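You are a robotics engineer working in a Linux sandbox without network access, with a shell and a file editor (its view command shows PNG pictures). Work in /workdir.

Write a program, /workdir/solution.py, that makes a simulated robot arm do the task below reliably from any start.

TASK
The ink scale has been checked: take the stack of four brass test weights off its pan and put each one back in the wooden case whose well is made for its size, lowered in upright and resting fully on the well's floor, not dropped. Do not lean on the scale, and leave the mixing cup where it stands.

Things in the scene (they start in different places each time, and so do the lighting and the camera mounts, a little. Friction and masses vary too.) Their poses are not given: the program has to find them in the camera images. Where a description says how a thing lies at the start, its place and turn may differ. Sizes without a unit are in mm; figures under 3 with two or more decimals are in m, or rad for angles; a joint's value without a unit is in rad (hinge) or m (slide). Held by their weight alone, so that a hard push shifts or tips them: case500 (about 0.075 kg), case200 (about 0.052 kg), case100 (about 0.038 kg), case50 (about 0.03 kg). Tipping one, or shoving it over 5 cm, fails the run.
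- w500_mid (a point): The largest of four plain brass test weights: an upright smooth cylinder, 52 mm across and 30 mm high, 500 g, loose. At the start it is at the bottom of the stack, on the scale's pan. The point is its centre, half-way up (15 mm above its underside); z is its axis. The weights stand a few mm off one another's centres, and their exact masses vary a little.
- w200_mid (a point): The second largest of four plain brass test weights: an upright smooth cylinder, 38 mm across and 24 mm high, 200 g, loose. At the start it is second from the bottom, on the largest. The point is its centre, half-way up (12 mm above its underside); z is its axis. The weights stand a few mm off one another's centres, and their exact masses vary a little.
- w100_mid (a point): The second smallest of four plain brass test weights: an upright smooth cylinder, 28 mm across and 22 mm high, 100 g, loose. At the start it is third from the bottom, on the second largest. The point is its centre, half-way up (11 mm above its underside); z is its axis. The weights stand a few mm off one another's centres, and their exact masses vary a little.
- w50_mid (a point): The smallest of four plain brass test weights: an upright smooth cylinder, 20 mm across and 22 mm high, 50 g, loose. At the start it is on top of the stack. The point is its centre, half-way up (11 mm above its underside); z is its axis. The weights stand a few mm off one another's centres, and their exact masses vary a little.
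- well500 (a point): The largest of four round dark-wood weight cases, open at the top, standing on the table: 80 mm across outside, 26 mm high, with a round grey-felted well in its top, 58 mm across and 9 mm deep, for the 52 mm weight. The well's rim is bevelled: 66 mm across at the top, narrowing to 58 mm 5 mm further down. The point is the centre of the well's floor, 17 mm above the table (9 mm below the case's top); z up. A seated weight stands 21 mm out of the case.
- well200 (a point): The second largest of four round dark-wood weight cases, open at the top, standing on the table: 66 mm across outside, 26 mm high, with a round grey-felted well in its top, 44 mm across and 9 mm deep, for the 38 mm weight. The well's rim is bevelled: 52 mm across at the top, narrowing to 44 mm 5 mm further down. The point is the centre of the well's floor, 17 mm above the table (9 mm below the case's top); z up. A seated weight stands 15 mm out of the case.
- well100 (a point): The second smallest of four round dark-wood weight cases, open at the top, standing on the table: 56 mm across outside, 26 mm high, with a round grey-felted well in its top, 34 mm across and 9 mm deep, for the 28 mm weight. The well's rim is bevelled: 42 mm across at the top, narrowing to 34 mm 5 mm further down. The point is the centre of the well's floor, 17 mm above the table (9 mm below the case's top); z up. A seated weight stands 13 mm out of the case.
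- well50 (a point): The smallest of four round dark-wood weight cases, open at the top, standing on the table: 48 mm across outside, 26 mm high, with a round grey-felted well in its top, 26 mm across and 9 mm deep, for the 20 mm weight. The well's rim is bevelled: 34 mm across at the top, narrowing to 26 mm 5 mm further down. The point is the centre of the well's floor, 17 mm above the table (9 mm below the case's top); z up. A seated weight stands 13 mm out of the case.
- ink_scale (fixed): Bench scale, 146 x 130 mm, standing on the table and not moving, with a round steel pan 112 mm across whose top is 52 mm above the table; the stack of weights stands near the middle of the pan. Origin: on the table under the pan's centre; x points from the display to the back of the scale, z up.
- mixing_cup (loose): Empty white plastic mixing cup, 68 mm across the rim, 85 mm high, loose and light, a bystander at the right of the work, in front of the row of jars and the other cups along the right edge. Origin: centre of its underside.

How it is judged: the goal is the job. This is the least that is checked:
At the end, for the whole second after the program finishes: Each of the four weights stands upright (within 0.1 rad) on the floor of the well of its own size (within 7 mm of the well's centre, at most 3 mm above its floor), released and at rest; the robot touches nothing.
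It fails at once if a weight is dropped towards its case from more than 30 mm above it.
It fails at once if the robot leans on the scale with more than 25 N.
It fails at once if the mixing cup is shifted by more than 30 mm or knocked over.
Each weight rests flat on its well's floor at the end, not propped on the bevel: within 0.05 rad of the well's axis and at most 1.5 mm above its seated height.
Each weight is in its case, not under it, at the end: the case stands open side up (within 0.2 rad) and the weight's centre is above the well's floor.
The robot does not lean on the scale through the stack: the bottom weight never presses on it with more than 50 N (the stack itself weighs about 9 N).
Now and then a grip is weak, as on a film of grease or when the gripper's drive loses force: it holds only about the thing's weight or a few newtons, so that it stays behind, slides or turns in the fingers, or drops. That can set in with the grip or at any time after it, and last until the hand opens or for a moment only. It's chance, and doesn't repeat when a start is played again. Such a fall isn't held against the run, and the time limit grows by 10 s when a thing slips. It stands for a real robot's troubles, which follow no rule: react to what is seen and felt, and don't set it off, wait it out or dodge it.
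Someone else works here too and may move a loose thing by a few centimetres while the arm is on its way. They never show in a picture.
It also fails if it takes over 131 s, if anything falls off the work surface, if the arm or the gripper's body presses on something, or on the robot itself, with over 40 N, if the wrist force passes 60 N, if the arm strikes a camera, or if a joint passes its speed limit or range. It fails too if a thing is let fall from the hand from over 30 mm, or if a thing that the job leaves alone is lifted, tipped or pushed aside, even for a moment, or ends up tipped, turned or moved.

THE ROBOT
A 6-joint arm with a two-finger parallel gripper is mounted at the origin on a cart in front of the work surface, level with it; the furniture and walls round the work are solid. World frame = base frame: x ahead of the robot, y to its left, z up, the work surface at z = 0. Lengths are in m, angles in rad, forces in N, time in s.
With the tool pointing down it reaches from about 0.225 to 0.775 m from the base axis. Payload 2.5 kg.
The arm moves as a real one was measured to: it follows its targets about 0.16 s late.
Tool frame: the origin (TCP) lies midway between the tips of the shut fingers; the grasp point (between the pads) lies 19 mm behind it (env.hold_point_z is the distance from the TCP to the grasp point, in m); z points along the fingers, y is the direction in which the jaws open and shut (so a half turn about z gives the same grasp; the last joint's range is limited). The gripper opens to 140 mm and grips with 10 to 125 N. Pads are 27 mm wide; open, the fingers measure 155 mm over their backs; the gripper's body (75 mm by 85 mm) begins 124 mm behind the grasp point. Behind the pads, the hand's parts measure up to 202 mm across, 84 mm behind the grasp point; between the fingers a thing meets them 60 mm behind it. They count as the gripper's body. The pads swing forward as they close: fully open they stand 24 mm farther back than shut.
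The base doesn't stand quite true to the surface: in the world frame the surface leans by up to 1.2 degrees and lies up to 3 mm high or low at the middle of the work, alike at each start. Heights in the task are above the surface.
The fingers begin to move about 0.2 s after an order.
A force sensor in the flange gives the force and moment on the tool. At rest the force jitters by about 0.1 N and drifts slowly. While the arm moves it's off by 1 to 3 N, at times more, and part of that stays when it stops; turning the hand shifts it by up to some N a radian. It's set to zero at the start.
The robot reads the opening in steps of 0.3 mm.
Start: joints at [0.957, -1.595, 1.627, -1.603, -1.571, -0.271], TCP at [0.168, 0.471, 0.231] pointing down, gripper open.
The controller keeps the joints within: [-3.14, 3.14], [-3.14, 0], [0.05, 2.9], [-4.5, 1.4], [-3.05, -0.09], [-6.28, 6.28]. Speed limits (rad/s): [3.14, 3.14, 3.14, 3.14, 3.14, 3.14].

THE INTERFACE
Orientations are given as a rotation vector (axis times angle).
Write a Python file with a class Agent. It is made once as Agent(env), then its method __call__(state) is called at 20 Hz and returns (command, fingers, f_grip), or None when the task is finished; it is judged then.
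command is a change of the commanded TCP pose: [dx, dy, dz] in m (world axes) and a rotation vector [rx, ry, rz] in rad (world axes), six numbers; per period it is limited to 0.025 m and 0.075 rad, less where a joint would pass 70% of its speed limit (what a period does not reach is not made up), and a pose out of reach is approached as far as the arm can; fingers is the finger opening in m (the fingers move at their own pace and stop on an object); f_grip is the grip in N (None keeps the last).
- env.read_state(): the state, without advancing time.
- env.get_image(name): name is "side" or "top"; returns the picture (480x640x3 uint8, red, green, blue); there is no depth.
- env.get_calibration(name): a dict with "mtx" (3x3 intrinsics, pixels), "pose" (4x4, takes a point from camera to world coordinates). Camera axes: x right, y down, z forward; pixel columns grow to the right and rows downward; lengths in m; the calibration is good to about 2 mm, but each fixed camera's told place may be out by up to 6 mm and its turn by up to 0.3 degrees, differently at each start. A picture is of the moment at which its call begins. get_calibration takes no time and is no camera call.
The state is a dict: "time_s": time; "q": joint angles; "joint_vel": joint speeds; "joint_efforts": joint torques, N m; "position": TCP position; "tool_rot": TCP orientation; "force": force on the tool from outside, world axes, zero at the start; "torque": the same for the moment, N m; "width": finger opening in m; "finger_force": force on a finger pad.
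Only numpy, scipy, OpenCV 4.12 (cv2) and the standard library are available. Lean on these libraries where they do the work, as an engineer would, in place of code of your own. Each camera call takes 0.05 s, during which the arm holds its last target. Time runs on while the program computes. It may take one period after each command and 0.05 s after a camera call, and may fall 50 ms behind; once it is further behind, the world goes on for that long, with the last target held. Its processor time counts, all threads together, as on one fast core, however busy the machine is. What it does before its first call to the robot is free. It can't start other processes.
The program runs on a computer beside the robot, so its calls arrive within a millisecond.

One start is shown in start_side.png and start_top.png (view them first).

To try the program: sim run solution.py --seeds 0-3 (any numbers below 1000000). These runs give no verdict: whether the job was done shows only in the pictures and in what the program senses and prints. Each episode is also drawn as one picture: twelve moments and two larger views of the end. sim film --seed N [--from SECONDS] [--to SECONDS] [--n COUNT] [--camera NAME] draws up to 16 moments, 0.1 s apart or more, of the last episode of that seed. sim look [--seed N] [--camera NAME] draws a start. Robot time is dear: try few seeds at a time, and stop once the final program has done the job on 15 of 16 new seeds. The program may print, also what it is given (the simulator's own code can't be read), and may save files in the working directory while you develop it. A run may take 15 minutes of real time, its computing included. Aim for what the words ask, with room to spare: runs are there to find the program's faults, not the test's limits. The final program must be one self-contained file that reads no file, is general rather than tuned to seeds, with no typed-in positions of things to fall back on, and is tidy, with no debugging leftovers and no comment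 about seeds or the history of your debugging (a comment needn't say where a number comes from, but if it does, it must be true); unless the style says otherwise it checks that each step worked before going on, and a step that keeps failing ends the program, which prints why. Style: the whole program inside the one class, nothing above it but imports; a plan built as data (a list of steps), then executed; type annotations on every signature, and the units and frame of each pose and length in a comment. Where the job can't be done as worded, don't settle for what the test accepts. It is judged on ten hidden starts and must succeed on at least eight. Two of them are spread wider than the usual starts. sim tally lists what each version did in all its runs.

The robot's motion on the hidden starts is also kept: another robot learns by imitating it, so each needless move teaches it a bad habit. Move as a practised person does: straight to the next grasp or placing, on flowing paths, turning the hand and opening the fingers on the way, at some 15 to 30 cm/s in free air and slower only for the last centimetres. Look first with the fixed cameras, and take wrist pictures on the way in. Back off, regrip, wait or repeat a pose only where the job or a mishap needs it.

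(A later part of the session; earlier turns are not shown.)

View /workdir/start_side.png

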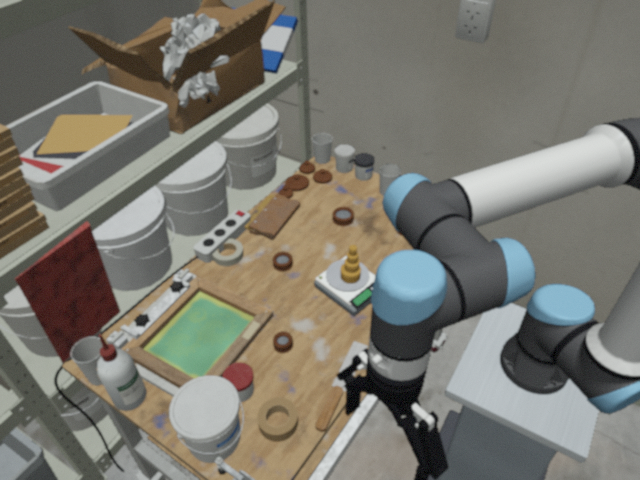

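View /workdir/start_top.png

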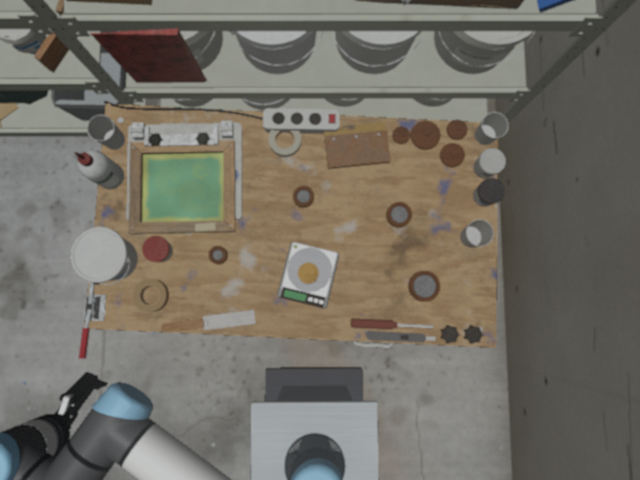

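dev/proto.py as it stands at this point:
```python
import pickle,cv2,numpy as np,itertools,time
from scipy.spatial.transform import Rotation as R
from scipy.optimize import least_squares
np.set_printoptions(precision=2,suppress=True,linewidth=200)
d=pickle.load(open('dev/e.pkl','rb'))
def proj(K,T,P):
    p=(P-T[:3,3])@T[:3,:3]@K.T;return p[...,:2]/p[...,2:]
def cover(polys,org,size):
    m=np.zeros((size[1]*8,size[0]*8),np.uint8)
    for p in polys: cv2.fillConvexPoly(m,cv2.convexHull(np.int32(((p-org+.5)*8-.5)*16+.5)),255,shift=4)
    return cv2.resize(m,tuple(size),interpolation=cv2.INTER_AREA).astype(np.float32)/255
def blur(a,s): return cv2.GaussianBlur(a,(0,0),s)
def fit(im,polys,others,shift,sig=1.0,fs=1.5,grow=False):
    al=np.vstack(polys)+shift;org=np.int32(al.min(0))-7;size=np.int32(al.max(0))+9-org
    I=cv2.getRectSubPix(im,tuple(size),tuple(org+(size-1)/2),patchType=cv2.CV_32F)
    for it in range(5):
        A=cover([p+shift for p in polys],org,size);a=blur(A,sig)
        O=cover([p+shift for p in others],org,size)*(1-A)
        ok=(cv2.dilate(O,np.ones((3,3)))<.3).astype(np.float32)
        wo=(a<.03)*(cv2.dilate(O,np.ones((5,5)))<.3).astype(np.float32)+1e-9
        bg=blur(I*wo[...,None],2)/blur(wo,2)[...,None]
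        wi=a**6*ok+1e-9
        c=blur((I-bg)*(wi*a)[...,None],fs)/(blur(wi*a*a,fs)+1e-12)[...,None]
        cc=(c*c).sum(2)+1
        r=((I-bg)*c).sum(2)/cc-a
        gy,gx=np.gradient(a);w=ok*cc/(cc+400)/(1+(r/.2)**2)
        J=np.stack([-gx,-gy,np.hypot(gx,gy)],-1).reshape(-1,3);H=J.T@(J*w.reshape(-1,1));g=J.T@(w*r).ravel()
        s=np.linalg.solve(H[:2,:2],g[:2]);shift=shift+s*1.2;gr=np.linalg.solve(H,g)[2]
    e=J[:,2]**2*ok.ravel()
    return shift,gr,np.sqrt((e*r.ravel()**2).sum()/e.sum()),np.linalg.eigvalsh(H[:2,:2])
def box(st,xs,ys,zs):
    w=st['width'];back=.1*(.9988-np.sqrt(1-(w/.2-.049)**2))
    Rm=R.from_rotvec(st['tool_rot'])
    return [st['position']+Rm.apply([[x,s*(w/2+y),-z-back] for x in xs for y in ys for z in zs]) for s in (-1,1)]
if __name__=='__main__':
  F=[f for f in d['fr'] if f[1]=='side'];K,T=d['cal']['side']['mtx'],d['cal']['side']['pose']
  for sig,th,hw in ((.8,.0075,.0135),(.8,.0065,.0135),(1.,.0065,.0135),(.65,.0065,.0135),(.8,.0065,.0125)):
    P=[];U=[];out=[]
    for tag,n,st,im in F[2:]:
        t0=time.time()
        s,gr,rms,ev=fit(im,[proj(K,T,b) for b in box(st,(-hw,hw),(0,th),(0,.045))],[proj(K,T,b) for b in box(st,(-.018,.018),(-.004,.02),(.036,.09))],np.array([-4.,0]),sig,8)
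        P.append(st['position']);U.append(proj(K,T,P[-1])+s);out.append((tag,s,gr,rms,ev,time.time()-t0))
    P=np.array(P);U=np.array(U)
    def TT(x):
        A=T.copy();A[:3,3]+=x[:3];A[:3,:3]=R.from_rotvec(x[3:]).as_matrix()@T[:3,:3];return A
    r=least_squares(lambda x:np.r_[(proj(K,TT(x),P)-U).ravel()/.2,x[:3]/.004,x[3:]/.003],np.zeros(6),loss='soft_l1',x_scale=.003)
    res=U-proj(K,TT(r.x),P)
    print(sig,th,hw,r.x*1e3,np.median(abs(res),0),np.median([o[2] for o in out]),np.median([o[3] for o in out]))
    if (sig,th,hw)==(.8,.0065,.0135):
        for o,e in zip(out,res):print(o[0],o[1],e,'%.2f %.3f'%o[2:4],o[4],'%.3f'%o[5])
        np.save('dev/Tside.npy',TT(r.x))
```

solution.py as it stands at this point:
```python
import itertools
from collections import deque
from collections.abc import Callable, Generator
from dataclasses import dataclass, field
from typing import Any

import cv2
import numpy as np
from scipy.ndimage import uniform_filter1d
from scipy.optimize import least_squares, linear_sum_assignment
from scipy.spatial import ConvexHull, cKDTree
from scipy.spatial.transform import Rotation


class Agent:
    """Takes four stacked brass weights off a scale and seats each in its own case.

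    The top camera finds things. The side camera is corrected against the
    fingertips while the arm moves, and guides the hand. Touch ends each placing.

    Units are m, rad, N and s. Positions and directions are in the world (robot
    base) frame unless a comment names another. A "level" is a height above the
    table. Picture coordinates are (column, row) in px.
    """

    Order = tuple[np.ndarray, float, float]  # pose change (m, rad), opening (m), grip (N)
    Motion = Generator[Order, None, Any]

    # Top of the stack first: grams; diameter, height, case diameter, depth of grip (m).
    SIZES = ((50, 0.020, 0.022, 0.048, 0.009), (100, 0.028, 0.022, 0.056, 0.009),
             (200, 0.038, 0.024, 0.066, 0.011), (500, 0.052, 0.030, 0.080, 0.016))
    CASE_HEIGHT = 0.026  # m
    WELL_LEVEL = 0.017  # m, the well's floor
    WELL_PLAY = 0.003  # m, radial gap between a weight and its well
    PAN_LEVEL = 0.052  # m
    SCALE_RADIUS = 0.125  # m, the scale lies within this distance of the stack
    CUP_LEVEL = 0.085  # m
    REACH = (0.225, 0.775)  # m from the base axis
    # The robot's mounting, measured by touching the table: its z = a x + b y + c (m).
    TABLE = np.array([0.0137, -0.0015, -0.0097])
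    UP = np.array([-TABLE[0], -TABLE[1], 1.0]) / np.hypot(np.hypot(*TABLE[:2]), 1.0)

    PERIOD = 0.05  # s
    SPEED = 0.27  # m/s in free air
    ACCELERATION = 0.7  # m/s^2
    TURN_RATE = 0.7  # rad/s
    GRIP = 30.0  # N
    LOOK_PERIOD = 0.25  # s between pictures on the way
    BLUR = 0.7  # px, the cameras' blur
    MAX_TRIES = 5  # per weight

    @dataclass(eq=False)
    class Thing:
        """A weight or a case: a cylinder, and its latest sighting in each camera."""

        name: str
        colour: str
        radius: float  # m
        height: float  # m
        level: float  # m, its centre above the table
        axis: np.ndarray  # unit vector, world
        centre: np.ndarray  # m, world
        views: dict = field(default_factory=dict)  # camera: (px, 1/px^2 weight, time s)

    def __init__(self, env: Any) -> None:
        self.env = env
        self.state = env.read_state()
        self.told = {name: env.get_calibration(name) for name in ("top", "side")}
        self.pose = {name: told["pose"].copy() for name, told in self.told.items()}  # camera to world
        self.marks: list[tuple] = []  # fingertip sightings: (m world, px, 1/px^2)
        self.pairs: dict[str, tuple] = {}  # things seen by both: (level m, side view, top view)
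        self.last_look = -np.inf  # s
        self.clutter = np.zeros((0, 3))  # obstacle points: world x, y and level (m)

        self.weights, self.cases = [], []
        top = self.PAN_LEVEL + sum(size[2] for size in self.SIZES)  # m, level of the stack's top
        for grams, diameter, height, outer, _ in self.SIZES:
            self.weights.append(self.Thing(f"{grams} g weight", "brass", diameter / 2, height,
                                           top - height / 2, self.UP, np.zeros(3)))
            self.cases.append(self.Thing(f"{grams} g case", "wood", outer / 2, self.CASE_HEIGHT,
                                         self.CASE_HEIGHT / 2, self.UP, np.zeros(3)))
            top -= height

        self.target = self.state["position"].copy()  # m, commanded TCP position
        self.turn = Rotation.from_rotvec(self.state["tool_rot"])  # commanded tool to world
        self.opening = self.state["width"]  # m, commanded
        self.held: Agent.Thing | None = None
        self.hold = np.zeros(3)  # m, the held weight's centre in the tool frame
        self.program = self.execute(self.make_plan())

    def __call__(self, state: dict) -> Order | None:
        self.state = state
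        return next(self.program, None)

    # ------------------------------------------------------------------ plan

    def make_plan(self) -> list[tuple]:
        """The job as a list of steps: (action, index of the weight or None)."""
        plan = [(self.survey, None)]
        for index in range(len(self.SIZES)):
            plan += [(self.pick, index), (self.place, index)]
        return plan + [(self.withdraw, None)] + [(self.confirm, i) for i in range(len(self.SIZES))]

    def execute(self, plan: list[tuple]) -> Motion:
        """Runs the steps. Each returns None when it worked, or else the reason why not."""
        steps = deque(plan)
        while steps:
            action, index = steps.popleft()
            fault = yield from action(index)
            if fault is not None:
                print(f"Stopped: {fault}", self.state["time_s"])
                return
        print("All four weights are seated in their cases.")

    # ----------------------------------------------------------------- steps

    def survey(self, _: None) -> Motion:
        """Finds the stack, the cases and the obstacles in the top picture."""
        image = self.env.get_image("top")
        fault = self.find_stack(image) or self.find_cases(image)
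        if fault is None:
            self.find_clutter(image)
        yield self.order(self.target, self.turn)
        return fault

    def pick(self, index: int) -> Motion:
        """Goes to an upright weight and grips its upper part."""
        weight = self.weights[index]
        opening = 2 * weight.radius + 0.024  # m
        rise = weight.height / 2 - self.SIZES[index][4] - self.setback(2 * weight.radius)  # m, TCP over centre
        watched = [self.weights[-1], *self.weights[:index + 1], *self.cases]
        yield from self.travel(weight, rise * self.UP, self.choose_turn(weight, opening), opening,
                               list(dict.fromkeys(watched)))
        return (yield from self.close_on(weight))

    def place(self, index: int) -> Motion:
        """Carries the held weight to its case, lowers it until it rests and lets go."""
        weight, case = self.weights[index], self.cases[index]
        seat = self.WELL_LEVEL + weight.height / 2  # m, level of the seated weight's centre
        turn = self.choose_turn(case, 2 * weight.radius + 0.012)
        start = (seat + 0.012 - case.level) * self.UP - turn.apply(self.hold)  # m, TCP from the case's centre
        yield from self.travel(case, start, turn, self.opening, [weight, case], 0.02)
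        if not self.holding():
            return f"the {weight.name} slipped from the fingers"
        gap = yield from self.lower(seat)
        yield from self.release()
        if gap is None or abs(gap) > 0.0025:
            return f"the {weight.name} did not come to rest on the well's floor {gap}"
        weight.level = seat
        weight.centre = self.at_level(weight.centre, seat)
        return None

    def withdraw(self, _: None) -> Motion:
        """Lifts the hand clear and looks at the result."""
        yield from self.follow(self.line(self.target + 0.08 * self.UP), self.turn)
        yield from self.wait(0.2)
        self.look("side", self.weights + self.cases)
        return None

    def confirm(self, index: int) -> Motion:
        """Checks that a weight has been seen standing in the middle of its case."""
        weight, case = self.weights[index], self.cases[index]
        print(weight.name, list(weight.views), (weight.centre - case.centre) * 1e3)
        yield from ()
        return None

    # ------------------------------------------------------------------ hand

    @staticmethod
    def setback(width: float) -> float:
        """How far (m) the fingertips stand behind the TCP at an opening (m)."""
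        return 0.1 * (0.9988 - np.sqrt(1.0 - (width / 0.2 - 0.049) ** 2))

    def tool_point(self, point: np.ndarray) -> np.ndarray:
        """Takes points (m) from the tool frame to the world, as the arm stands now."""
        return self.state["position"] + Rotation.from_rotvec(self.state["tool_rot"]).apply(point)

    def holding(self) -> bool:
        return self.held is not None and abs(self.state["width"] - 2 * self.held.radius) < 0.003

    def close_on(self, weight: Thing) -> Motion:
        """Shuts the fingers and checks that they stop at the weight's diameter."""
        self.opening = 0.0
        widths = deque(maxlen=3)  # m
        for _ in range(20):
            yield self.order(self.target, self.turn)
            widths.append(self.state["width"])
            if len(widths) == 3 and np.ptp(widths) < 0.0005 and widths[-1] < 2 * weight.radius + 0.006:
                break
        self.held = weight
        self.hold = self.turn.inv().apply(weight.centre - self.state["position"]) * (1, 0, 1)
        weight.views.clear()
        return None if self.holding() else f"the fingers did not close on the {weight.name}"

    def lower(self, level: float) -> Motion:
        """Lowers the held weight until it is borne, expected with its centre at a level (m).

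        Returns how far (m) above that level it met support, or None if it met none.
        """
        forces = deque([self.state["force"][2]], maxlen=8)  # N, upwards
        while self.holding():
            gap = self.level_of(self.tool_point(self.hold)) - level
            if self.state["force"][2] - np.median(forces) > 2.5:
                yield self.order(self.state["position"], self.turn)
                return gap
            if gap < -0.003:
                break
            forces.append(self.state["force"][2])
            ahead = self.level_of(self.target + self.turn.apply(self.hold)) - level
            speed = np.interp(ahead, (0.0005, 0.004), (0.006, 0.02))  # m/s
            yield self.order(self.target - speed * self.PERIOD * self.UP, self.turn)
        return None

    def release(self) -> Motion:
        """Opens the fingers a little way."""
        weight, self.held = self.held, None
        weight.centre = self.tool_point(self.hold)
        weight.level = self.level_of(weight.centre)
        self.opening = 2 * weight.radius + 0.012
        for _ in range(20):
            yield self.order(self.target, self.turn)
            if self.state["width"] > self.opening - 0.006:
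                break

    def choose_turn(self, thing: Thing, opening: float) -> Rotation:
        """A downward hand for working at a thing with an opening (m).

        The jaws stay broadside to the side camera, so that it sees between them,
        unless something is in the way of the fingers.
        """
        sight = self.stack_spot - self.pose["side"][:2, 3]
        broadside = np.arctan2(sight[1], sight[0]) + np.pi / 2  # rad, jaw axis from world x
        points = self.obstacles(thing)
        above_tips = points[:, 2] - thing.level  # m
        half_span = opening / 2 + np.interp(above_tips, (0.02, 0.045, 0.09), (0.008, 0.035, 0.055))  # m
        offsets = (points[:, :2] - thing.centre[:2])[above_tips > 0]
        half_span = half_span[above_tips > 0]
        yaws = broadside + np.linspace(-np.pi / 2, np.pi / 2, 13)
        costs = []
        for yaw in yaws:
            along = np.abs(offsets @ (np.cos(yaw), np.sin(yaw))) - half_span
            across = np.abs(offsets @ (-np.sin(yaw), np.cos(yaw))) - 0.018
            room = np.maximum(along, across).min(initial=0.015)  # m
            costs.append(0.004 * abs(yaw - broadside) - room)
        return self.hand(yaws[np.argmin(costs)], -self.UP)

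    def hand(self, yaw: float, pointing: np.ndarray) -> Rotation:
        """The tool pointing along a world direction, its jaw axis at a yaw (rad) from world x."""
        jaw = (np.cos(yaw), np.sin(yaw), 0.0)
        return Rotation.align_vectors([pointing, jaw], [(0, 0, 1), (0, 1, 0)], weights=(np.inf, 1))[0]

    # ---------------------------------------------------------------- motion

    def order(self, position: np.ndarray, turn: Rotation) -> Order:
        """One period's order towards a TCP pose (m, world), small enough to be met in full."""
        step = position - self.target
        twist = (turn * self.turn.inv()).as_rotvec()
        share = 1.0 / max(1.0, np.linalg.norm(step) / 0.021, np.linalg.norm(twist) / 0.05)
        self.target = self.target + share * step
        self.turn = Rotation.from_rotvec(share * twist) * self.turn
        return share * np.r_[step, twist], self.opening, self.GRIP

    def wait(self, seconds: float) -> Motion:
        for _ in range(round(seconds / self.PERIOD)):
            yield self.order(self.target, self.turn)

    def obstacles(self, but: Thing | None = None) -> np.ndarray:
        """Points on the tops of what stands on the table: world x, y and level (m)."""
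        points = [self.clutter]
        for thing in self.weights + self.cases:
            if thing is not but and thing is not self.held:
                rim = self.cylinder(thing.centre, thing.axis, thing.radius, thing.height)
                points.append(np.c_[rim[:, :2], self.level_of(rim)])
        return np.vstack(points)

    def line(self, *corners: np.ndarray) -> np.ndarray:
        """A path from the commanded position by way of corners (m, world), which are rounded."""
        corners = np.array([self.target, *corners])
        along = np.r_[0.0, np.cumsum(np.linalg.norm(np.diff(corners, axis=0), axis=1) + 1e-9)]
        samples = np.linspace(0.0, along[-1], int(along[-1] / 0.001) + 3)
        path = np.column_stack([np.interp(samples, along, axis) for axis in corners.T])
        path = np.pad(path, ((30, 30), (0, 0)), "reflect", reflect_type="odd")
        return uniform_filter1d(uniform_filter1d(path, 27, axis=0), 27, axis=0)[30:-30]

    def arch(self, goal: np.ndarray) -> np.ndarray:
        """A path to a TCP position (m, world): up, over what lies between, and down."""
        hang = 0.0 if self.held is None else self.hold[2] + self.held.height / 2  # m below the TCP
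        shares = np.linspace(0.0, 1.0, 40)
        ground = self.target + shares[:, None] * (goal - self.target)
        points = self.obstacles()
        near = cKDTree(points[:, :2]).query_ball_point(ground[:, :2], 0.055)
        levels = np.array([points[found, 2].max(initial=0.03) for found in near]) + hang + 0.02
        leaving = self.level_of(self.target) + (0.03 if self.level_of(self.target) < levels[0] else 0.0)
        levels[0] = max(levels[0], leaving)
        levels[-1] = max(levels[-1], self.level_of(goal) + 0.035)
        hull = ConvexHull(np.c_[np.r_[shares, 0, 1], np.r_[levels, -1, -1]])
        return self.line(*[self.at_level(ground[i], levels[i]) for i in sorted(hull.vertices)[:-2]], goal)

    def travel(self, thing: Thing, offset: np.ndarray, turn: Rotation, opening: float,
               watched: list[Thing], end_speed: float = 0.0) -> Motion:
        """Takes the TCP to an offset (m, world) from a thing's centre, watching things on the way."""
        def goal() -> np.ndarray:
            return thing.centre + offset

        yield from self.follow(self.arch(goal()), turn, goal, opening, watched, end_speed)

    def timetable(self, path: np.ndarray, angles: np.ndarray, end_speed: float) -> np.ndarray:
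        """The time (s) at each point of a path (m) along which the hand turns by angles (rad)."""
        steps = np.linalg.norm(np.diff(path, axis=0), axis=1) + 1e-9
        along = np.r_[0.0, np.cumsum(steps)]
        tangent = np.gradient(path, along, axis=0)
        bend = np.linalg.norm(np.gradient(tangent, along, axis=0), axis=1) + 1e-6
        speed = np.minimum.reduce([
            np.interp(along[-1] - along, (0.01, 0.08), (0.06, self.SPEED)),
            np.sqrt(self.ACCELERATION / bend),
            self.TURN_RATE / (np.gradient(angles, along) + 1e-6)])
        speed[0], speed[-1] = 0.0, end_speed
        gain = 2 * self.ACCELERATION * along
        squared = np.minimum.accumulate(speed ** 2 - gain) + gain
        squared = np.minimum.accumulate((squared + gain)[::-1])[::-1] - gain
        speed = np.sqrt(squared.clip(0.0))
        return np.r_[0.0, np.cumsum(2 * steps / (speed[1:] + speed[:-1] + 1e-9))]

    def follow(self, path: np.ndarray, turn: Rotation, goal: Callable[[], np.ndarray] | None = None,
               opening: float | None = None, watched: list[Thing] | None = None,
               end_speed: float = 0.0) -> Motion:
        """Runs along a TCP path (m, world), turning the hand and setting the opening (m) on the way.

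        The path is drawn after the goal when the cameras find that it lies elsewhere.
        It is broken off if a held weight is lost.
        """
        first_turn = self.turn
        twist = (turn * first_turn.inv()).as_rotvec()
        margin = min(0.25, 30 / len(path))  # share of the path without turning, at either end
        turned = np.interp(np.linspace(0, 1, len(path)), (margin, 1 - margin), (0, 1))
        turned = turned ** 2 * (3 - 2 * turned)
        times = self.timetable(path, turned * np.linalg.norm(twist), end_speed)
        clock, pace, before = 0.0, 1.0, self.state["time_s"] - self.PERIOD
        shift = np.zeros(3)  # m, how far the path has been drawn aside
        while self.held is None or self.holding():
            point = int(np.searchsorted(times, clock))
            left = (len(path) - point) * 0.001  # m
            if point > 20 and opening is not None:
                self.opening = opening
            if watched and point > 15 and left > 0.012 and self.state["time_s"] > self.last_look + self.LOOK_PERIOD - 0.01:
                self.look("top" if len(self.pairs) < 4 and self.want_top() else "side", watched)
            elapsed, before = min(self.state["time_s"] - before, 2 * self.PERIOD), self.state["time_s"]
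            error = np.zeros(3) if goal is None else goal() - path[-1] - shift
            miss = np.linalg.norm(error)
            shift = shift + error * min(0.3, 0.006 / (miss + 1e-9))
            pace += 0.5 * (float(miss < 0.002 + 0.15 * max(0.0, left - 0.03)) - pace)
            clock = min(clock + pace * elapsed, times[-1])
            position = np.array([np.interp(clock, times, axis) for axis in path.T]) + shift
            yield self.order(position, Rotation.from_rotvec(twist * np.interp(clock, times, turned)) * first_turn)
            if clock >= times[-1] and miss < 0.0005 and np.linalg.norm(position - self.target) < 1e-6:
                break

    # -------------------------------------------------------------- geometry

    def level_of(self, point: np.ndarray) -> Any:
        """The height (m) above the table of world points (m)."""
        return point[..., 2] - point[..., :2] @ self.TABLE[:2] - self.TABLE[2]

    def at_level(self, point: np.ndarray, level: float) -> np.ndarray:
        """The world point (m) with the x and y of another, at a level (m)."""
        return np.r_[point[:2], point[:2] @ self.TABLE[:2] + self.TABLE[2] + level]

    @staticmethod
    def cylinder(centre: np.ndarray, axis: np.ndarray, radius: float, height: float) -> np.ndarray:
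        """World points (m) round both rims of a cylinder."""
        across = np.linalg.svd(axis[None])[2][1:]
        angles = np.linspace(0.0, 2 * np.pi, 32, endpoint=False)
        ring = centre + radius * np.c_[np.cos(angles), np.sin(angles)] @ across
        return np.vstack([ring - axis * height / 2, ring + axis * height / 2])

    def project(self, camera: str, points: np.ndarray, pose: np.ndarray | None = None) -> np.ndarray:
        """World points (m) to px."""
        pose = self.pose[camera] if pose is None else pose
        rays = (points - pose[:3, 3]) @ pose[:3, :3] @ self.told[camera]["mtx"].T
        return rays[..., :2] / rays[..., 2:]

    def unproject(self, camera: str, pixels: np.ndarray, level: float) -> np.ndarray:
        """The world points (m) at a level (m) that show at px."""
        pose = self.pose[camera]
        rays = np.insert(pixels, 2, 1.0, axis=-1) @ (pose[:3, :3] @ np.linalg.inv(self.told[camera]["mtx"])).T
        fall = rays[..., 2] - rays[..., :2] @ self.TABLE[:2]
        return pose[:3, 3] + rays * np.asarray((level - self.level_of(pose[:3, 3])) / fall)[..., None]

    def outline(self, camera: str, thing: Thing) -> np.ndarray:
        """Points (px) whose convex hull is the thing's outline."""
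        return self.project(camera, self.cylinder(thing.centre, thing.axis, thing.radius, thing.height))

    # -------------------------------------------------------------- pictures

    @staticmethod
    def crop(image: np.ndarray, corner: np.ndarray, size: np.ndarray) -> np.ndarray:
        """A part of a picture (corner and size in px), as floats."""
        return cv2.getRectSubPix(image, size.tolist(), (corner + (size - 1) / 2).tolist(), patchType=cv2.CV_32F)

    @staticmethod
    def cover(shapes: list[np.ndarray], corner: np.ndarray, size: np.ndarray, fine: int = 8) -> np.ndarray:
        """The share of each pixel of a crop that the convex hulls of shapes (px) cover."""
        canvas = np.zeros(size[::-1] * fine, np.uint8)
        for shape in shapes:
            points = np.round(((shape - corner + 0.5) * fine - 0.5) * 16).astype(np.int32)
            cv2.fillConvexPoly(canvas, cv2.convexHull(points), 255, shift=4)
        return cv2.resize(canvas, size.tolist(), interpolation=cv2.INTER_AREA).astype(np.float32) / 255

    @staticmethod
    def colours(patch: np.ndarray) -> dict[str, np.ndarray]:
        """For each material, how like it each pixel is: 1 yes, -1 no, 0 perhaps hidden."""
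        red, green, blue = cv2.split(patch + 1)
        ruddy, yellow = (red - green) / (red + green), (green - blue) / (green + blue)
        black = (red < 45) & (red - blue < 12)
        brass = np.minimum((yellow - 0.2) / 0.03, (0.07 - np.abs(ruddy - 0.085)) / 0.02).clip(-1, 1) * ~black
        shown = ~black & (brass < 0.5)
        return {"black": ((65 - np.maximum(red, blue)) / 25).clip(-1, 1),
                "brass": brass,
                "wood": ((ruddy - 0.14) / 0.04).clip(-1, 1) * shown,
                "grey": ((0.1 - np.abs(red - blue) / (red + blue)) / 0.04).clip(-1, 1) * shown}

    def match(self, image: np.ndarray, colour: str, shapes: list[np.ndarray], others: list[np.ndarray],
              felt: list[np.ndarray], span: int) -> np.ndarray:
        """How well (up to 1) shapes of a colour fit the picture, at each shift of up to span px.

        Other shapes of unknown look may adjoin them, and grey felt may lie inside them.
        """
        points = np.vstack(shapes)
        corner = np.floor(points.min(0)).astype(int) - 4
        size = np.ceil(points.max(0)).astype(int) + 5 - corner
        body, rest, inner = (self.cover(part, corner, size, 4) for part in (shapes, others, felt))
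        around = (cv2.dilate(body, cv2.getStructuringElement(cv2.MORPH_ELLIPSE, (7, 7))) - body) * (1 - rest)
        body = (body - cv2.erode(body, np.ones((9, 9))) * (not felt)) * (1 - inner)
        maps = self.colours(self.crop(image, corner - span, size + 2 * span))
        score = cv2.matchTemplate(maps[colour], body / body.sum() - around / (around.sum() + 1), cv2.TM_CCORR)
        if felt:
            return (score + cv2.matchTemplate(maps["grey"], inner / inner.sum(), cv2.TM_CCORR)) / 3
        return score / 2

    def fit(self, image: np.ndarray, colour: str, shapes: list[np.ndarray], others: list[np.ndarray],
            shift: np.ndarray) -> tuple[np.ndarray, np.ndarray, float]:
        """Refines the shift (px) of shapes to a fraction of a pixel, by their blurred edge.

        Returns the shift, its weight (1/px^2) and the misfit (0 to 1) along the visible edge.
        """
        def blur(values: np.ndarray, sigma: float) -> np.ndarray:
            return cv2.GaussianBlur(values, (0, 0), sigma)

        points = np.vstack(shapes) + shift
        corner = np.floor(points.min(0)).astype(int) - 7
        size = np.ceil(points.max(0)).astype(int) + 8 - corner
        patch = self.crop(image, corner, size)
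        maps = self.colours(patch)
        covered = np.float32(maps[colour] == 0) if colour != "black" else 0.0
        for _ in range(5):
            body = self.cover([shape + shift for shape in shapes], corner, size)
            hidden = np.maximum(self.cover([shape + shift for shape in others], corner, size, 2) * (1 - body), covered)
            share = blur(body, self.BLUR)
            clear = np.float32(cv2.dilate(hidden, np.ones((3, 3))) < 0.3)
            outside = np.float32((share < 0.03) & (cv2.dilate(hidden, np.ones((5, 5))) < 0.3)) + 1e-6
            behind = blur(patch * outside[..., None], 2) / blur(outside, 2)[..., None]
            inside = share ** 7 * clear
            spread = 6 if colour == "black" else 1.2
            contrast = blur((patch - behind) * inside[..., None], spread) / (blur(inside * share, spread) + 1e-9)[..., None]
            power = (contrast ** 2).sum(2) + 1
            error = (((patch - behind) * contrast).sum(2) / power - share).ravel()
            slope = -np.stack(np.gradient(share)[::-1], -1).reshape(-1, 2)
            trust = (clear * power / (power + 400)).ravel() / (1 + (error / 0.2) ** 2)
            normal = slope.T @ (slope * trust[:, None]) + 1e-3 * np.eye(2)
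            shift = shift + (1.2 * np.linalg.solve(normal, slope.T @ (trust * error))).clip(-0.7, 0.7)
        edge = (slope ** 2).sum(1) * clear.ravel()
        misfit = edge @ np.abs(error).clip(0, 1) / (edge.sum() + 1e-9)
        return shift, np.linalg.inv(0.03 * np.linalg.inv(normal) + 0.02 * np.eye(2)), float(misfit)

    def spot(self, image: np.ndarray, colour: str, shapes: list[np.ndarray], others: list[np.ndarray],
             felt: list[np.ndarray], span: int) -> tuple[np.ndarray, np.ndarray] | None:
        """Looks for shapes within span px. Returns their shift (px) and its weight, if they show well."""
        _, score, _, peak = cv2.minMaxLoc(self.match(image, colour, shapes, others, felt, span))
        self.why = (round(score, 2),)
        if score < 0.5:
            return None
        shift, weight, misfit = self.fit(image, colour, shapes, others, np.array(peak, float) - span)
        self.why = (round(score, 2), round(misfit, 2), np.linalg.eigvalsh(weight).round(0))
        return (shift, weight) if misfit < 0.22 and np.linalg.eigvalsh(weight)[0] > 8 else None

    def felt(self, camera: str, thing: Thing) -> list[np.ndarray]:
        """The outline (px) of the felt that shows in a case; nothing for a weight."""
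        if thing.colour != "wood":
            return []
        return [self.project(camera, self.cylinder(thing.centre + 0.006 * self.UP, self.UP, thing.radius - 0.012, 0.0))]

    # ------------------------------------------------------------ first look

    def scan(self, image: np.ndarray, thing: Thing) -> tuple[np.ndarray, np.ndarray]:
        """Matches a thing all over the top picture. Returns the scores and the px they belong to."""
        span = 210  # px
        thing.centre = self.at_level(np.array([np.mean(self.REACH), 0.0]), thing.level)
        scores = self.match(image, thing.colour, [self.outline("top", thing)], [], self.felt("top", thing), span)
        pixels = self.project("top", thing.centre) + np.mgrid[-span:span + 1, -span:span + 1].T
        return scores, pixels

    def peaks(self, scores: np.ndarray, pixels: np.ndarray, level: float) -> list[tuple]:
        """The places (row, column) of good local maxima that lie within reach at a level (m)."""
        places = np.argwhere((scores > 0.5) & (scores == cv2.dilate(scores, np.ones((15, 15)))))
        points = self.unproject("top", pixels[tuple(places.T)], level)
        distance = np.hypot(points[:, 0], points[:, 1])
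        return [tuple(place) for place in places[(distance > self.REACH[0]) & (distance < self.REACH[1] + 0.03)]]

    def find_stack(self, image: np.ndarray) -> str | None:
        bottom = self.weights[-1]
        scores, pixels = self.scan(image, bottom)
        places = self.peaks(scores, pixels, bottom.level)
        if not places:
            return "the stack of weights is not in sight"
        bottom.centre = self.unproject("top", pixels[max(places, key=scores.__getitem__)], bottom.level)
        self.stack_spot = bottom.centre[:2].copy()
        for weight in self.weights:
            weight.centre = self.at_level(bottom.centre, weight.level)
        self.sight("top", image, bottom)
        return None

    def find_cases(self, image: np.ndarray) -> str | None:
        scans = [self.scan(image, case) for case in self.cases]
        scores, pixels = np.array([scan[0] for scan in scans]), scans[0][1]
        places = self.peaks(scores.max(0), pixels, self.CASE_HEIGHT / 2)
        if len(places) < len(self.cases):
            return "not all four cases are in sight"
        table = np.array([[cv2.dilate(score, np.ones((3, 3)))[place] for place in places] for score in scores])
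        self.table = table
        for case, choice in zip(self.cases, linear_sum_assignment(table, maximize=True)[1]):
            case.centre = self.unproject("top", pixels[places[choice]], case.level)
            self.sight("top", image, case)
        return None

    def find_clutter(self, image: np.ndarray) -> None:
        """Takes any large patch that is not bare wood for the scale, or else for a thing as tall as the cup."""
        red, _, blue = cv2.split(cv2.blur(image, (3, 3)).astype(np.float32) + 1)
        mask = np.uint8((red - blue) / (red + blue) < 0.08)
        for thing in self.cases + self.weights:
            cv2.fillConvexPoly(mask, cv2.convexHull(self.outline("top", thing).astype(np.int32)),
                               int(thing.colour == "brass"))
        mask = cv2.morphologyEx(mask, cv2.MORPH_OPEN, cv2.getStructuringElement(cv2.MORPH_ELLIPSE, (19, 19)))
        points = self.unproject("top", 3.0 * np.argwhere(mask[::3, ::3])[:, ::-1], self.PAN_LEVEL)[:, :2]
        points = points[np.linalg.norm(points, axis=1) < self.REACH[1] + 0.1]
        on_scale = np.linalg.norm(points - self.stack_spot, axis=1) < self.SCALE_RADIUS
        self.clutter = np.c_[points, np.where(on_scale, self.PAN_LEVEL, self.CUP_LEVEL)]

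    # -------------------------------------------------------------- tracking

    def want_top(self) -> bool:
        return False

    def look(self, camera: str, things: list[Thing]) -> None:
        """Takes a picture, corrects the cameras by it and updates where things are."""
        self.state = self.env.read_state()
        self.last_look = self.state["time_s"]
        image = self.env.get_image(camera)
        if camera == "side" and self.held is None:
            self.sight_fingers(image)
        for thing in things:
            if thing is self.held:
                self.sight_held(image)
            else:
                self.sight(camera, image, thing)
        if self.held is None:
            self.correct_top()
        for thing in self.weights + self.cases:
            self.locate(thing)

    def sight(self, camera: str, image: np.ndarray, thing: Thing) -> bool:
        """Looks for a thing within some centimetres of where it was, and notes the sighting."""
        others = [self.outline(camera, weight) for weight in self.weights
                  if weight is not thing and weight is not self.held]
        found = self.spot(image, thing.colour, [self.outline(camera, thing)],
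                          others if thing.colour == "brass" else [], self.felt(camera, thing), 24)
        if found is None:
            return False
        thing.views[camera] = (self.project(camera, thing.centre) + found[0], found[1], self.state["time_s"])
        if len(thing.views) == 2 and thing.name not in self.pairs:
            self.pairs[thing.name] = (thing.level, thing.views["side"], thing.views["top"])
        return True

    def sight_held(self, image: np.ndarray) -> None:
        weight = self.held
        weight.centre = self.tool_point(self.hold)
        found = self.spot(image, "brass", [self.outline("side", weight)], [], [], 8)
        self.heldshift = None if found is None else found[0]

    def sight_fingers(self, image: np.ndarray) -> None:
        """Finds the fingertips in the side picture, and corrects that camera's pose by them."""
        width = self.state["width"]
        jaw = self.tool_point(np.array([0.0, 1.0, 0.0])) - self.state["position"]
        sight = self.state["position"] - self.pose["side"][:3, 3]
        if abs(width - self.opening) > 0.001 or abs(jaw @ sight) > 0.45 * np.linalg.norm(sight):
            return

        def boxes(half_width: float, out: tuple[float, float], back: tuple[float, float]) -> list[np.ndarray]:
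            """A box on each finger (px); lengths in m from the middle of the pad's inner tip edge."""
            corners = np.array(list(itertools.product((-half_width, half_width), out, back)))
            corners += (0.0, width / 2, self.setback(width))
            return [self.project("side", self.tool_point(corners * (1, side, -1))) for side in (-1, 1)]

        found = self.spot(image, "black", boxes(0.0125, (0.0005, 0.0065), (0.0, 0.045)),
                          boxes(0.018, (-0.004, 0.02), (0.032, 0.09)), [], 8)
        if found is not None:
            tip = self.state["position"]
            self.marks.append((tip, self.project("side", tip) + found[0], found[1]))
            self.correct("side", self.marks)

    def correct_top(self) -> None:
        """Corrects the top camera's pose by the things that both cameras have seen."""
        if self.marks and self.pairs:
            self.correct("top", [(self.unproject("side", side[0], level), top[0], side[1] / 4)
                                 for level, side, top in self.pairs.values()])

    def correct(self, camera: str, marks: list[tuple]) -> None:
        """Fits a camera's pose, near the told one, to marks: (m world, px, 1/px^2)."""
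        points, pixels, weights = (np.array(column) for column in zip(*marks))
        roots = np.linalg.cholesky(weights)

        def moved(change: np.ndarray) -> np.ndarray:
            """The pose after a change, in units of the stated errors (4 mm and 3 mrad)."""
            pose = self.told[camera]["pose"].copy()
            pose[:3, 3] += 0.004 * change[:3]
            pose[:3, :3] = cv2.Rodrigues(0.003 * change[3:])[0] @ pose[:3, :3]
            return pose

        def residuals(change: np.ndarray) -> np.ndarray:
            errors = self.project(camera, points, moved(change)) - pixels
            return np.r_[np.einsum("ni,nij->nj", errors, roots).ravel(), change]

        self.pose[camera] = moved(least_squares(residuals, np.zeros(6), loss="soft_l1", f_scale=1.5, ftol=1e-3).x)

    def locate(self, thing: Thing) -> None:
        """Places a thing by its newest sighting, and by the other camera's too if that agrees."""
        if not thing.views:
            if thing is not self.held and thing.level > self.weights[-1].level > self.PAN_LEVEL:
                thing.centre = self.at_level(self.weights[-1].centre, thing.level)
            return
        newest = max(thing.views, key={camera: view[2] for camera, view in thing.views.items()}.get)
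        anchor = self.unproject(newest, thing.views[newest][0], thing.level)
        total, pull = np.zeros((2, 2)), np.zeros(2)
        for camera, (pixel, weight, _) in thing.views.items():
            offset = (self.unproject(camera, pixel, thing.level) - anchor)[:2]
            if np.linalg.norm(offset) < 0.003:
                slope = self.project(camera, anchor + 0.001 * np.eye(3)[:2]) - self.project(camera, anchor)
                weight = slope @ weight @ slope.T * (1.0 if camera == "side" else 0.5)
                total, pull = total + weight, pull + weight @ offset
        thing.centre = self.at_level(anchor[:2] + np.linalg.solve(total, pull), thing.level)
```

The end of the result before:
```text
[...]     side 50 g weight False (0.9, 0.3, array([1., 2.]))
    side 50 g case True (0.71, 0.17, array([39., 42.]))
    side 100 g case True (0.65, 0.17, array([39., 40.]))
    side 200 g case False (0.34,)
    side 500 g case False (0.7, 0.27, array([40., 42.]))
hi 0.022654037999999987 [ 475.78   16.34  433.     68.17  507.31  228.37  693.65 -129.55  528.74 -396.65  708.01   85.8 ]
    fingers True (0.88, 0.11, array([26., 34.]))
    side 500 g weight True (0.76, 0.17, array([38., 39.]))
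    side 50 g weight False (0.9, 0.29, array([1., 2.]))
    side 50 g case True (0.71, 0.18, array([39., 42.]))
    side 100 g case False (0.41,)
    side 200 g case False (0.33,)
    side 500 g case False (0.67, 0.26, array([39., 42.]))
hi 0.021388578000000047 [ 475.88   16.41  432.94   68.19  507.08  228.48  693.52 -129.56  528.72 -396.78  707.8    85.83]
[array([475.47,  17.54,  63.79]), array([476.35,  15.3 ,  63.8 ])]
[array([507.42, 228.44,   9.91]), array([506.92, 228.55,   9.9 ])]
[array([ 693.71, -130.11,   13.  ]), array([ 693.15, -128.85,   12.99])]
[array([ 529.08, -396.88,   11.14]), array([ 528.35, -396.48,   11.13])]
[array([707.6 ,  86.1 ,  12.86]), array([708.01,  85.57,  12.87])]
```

```bash
cd /workdir; cat > dev/res.py <<'E'
import pickle,sys,numpy as np,cv2,re
src=open('solution.py').read().replace("        edge = (slope ** 2)","        self.dbg=(patch,share,error.reshape(share.shape),clear,behind,behind+contrast)\n        edge = (slope ** 2)")
exec(src)
np.set_printoptions(precision=2,suppress=True,linewidth=200)
class Env:
    def read_state(s): return s.st
    def get_calibration(s,n): return s.cal[n]
    def get_image(s,n): return s.im[n]
d=pickle.load(open('dev/e.pkl','rb'));e=Env();e.cal=d['cal'];e.st=d['fr'][0][2];e.im={'top':d['fr'][0][3]}
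a=Agent(e);list(a.survey(None))
S=[f for f in d['fr'] if f[1]=='side']
a.pose['side']=np.load('dev/Tside.npy')
rows=[]
for cam,im in(('top',e.im['top']),('side',S[20][3])):
  for t in a.weights[::-3]+a.cases[::3]:
    if cam=='top' and t is a.weights[0]:continue
    print(a.sight(cam,im,t),a.why);a.locate(t);print(t.centre*1e3)
    p,s,er,cl,b,f=a.dbg
    er=er*cl*(s>.03)*(s<.97)
    E=np.dstack([128+er*255,128-abs(er)*128,128-er*255])
    rows.append(np.vstack([cv2.resize(x.clip(0,255).astype(np.uint8),(280,280),interpolation=cv2.INTER_NEAREST) for x in(p,E,b,f)]))
cv2.imwrite('dev/s.png',np.hstack(rows)[...,::-1])
E
python3 dev/res.py
```

View /workdir/dev/s.png

```text
True (0.71, 0.07, array([42., 42.]))
[480.23  17.29  63.85]
True (0.67, 0.14, array([39., 41.]))
[512.27 228.97   9.97]
True (0.69, 0.14, array([42., 44.]))
[713.46  86.24  12.95]
True (0.78, 0.09, array([38., 42.]))
[480.23  17.29  63.85]
True (0.84, 0.06, array([26., 28.]))
[473.52  11.82 135.77]
True (0.71, 0.17, array([39., 42.]))
[512.27 228.97   9.97]
True (0.73, 0.16, array([42., 43.]))
[713.46  86.24  12.95]
```

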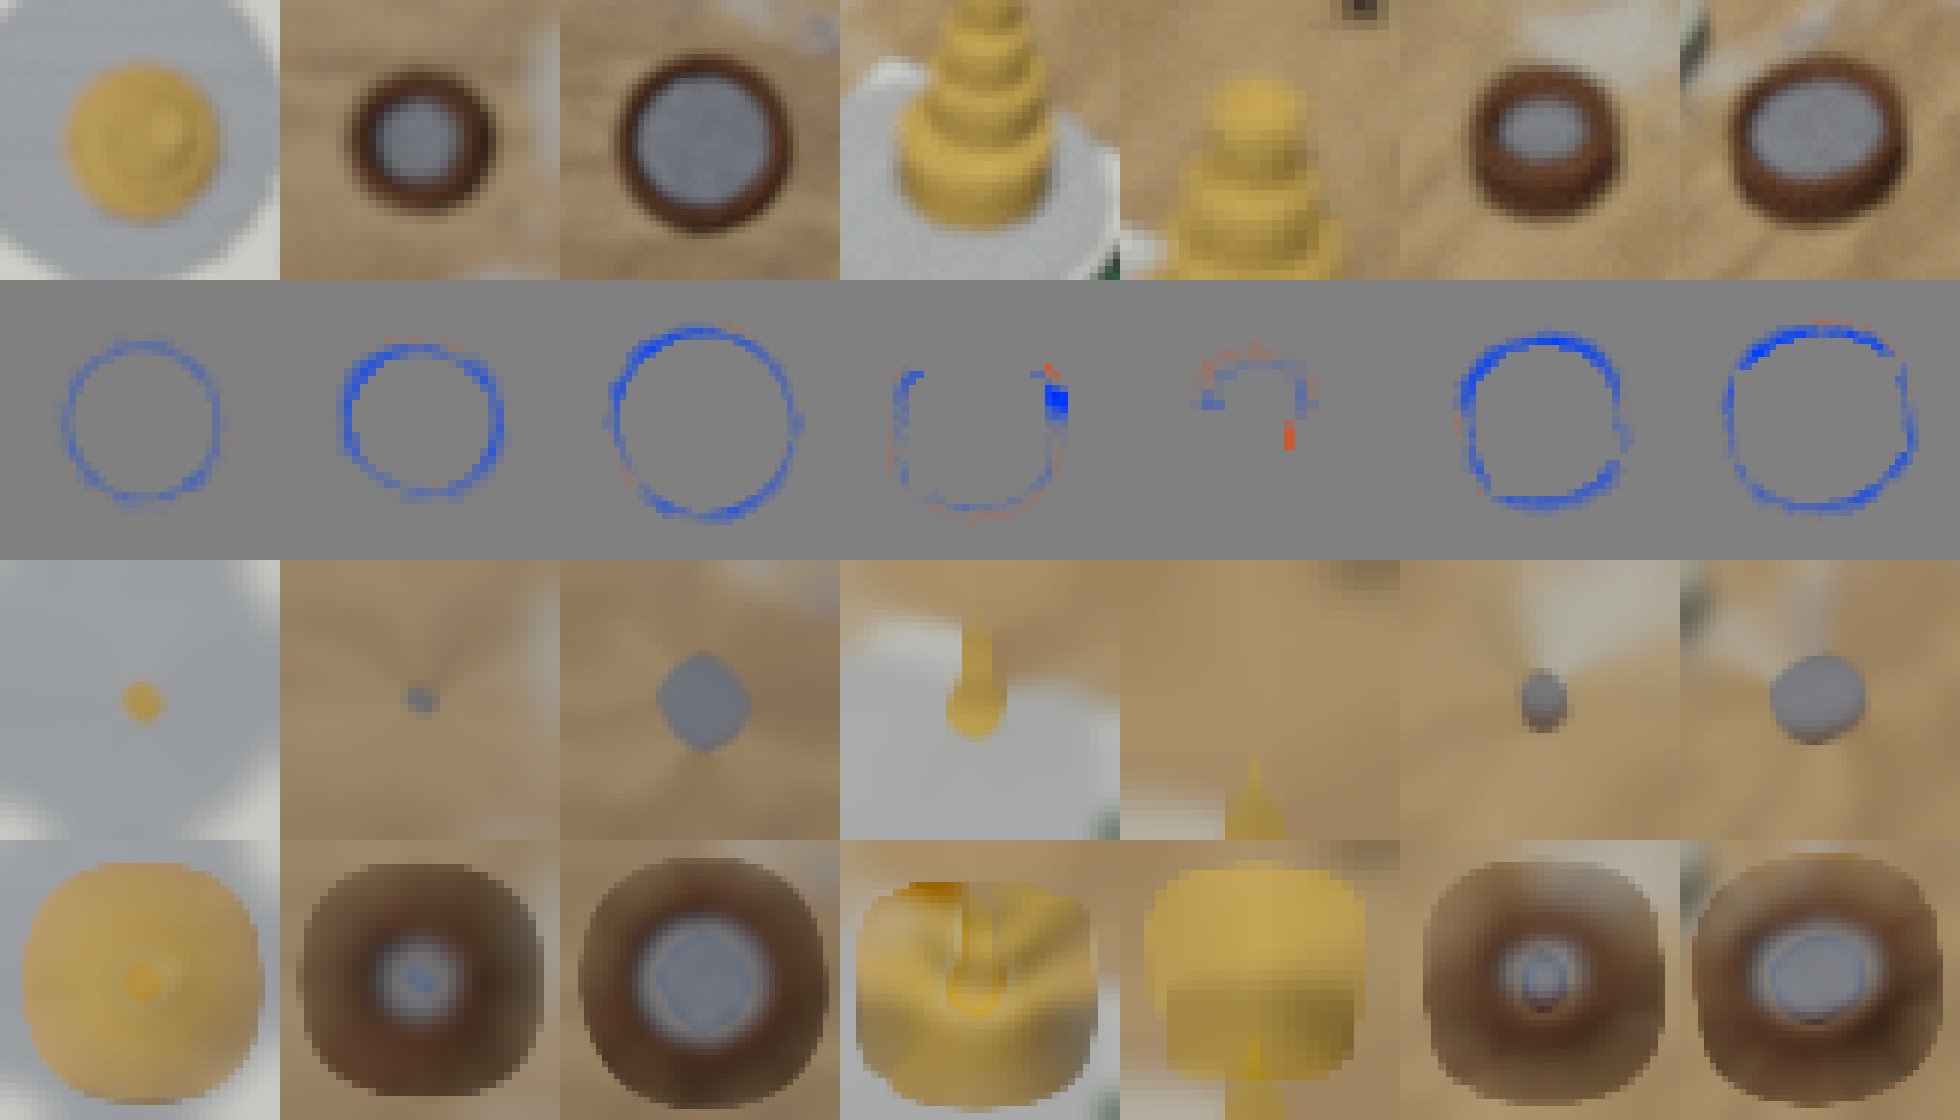

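```bash
cd /workdir; cat > dev/proto2.py <<'E'
from proto import *
F=[f for f in d['fr'] if f[1]=='side'];K,T=d['cal']['side']['mtx'],d['cal']['side']['pose']
res=[]
for sig,y0,y1,hw in itertools.product((.6,.75,.9),(-.0005,0,.0005),(.0065,.0075,.0085),(.0125,.0135,.0145)):
    o=[]
    for i in (2,3,4,11,13,15,16,17,18,19,22,28):
        tag,n,st,im=F[i]; im=np.float32(400*(im/255)**2.2)
        s,gr,rms,ev=fit(im,[proj(K,T,b) for b in box(st,(-hw,hw),(y0,y1),(0,.045))],[proj(K,T,b) for b in box(st,(-.018,.018),(-.004,.02),(.03,.09))],np.array([-4.,1.5]),sig,8)
        o.append([*s,gr,rms])
    o=np.array(o);res.append((o[:,3].mean(),sig,y0,y1,hw,o))
res.sort(key=lambda r:r[0])
for r in res[:5]:print(r[:5]);print(r[5].T)
E
python3 dev/proto2.py
```

```text
(np.float64(0.15436258849998316), 0.6, -0.0005, 0.0075, 0.0125)
[[-5.45 -4.48 -4.89 -4.12 -4.15 -3.96 -4.02 -3.99 -4.16 -3.66 -3.8  -4.23]
 [ 2.2   2.13  2.47  2.22  2.61  2.47  2.46  1.96  2.21  2.39  2.    2.2 ]
 [ 0.11  0.07 -0.04 -0.07  0.05 -0.07  0.14 -0.09  0.05  0.46  0.21  0.08]
 [ 0.19  0.22  0.14  0.12  0.13  0.08  0.17  0.11  0.1   0.31  0.14  0.15]]
(np.float64(0.15592560234169164), 0.6, 0, 0.0075, 0.0125)
[[-5.46 -4.29 -4.86 -4.12 -4.13 -3.94 -4.02 -3.98 -4.2  -3.66 -3.8  -4.23]
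 [ 2.42  2.32  2.59  2.22  2.64  2.45  2.46  2.06  2.27  2.39  2.    2.2 ]
 [ 0.23  0.05  0.07 -0.04  0.07 -0.    0.14  0.04  0.09  0.45  0.21  0.08]
 [ 0.19  0.24  0.14  0.11  0.13  0.09  0.17  0.1   0.1   0.31  0.14  0.15]]
(np.float64(0.15663390109936395), 0.6, 0, 0.0075, 0.0145)
[[-4.76 -3.98 -4.33 -4.1  -4.12 -3.94 -3.99 -3.76 -3.62 -3.92 -3.7  -4.26]
 [ 1.5   1.96  1.73  1.64  2.06  1.87  1.84  1.67  1.98  2.27  1.45  1.67]
 [-0.1   0.02 -0.24 -0.03  0.07 -0.02  0.13 -0.21 -0.29 -0.    0.25  0.09]
 [ 0.19  0.25  0.15  0.11  0.14  0.09  0.16  0.11  0.16  0.23  0.15  0.14]]
(np.float64(0.15880146684745947), 0.6, -0.0005, 0.0075, 0.0135)
[[-5.22 -4.35 -4.62 -4.11 -4.12 -3.96 -4.03 -3.87 -3.93 -3.84 -3.74 -4.24]
 [ 1.79  1.98  2.05  1.89  2.32  2.16  2.15  1.75  2.09  2.32  1.73  1.94]
 [-0.06  0.05 -0.2  -0.07  0.04 -0.07  0.14 -0.21 -0.22  0.28  0.23  0.09]
 [ 0.19  0.21  0.14  0.12  0.12  0.08  0.17  0.11  0.15  0.33  0.15  0.12]]
(np.float64(0.15931901211539903), 0.6, 0, 0.0075, 0.0135)
[[-5.12 -4.19 -4.56 -4.11 -4.13 -3.94 -4.03 -3.92 -3.96 -3.84 -3.74 -4.24]
 [ 1.93  2.22  2.18  1.94  2.35  2.16  2.15  1.84  2.15  2.32  1.73  1.93]
 [ 0.04  0.04 -0.05 -0.04  0.07 -0.    0.14 -0.11 -0.19  0.29  0.23  0.09]
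 [ 0.18  0.22  0.13  0.11  0.14  0.09  0.17  0.1   0.17  0.33  0.15  0.12]]
```

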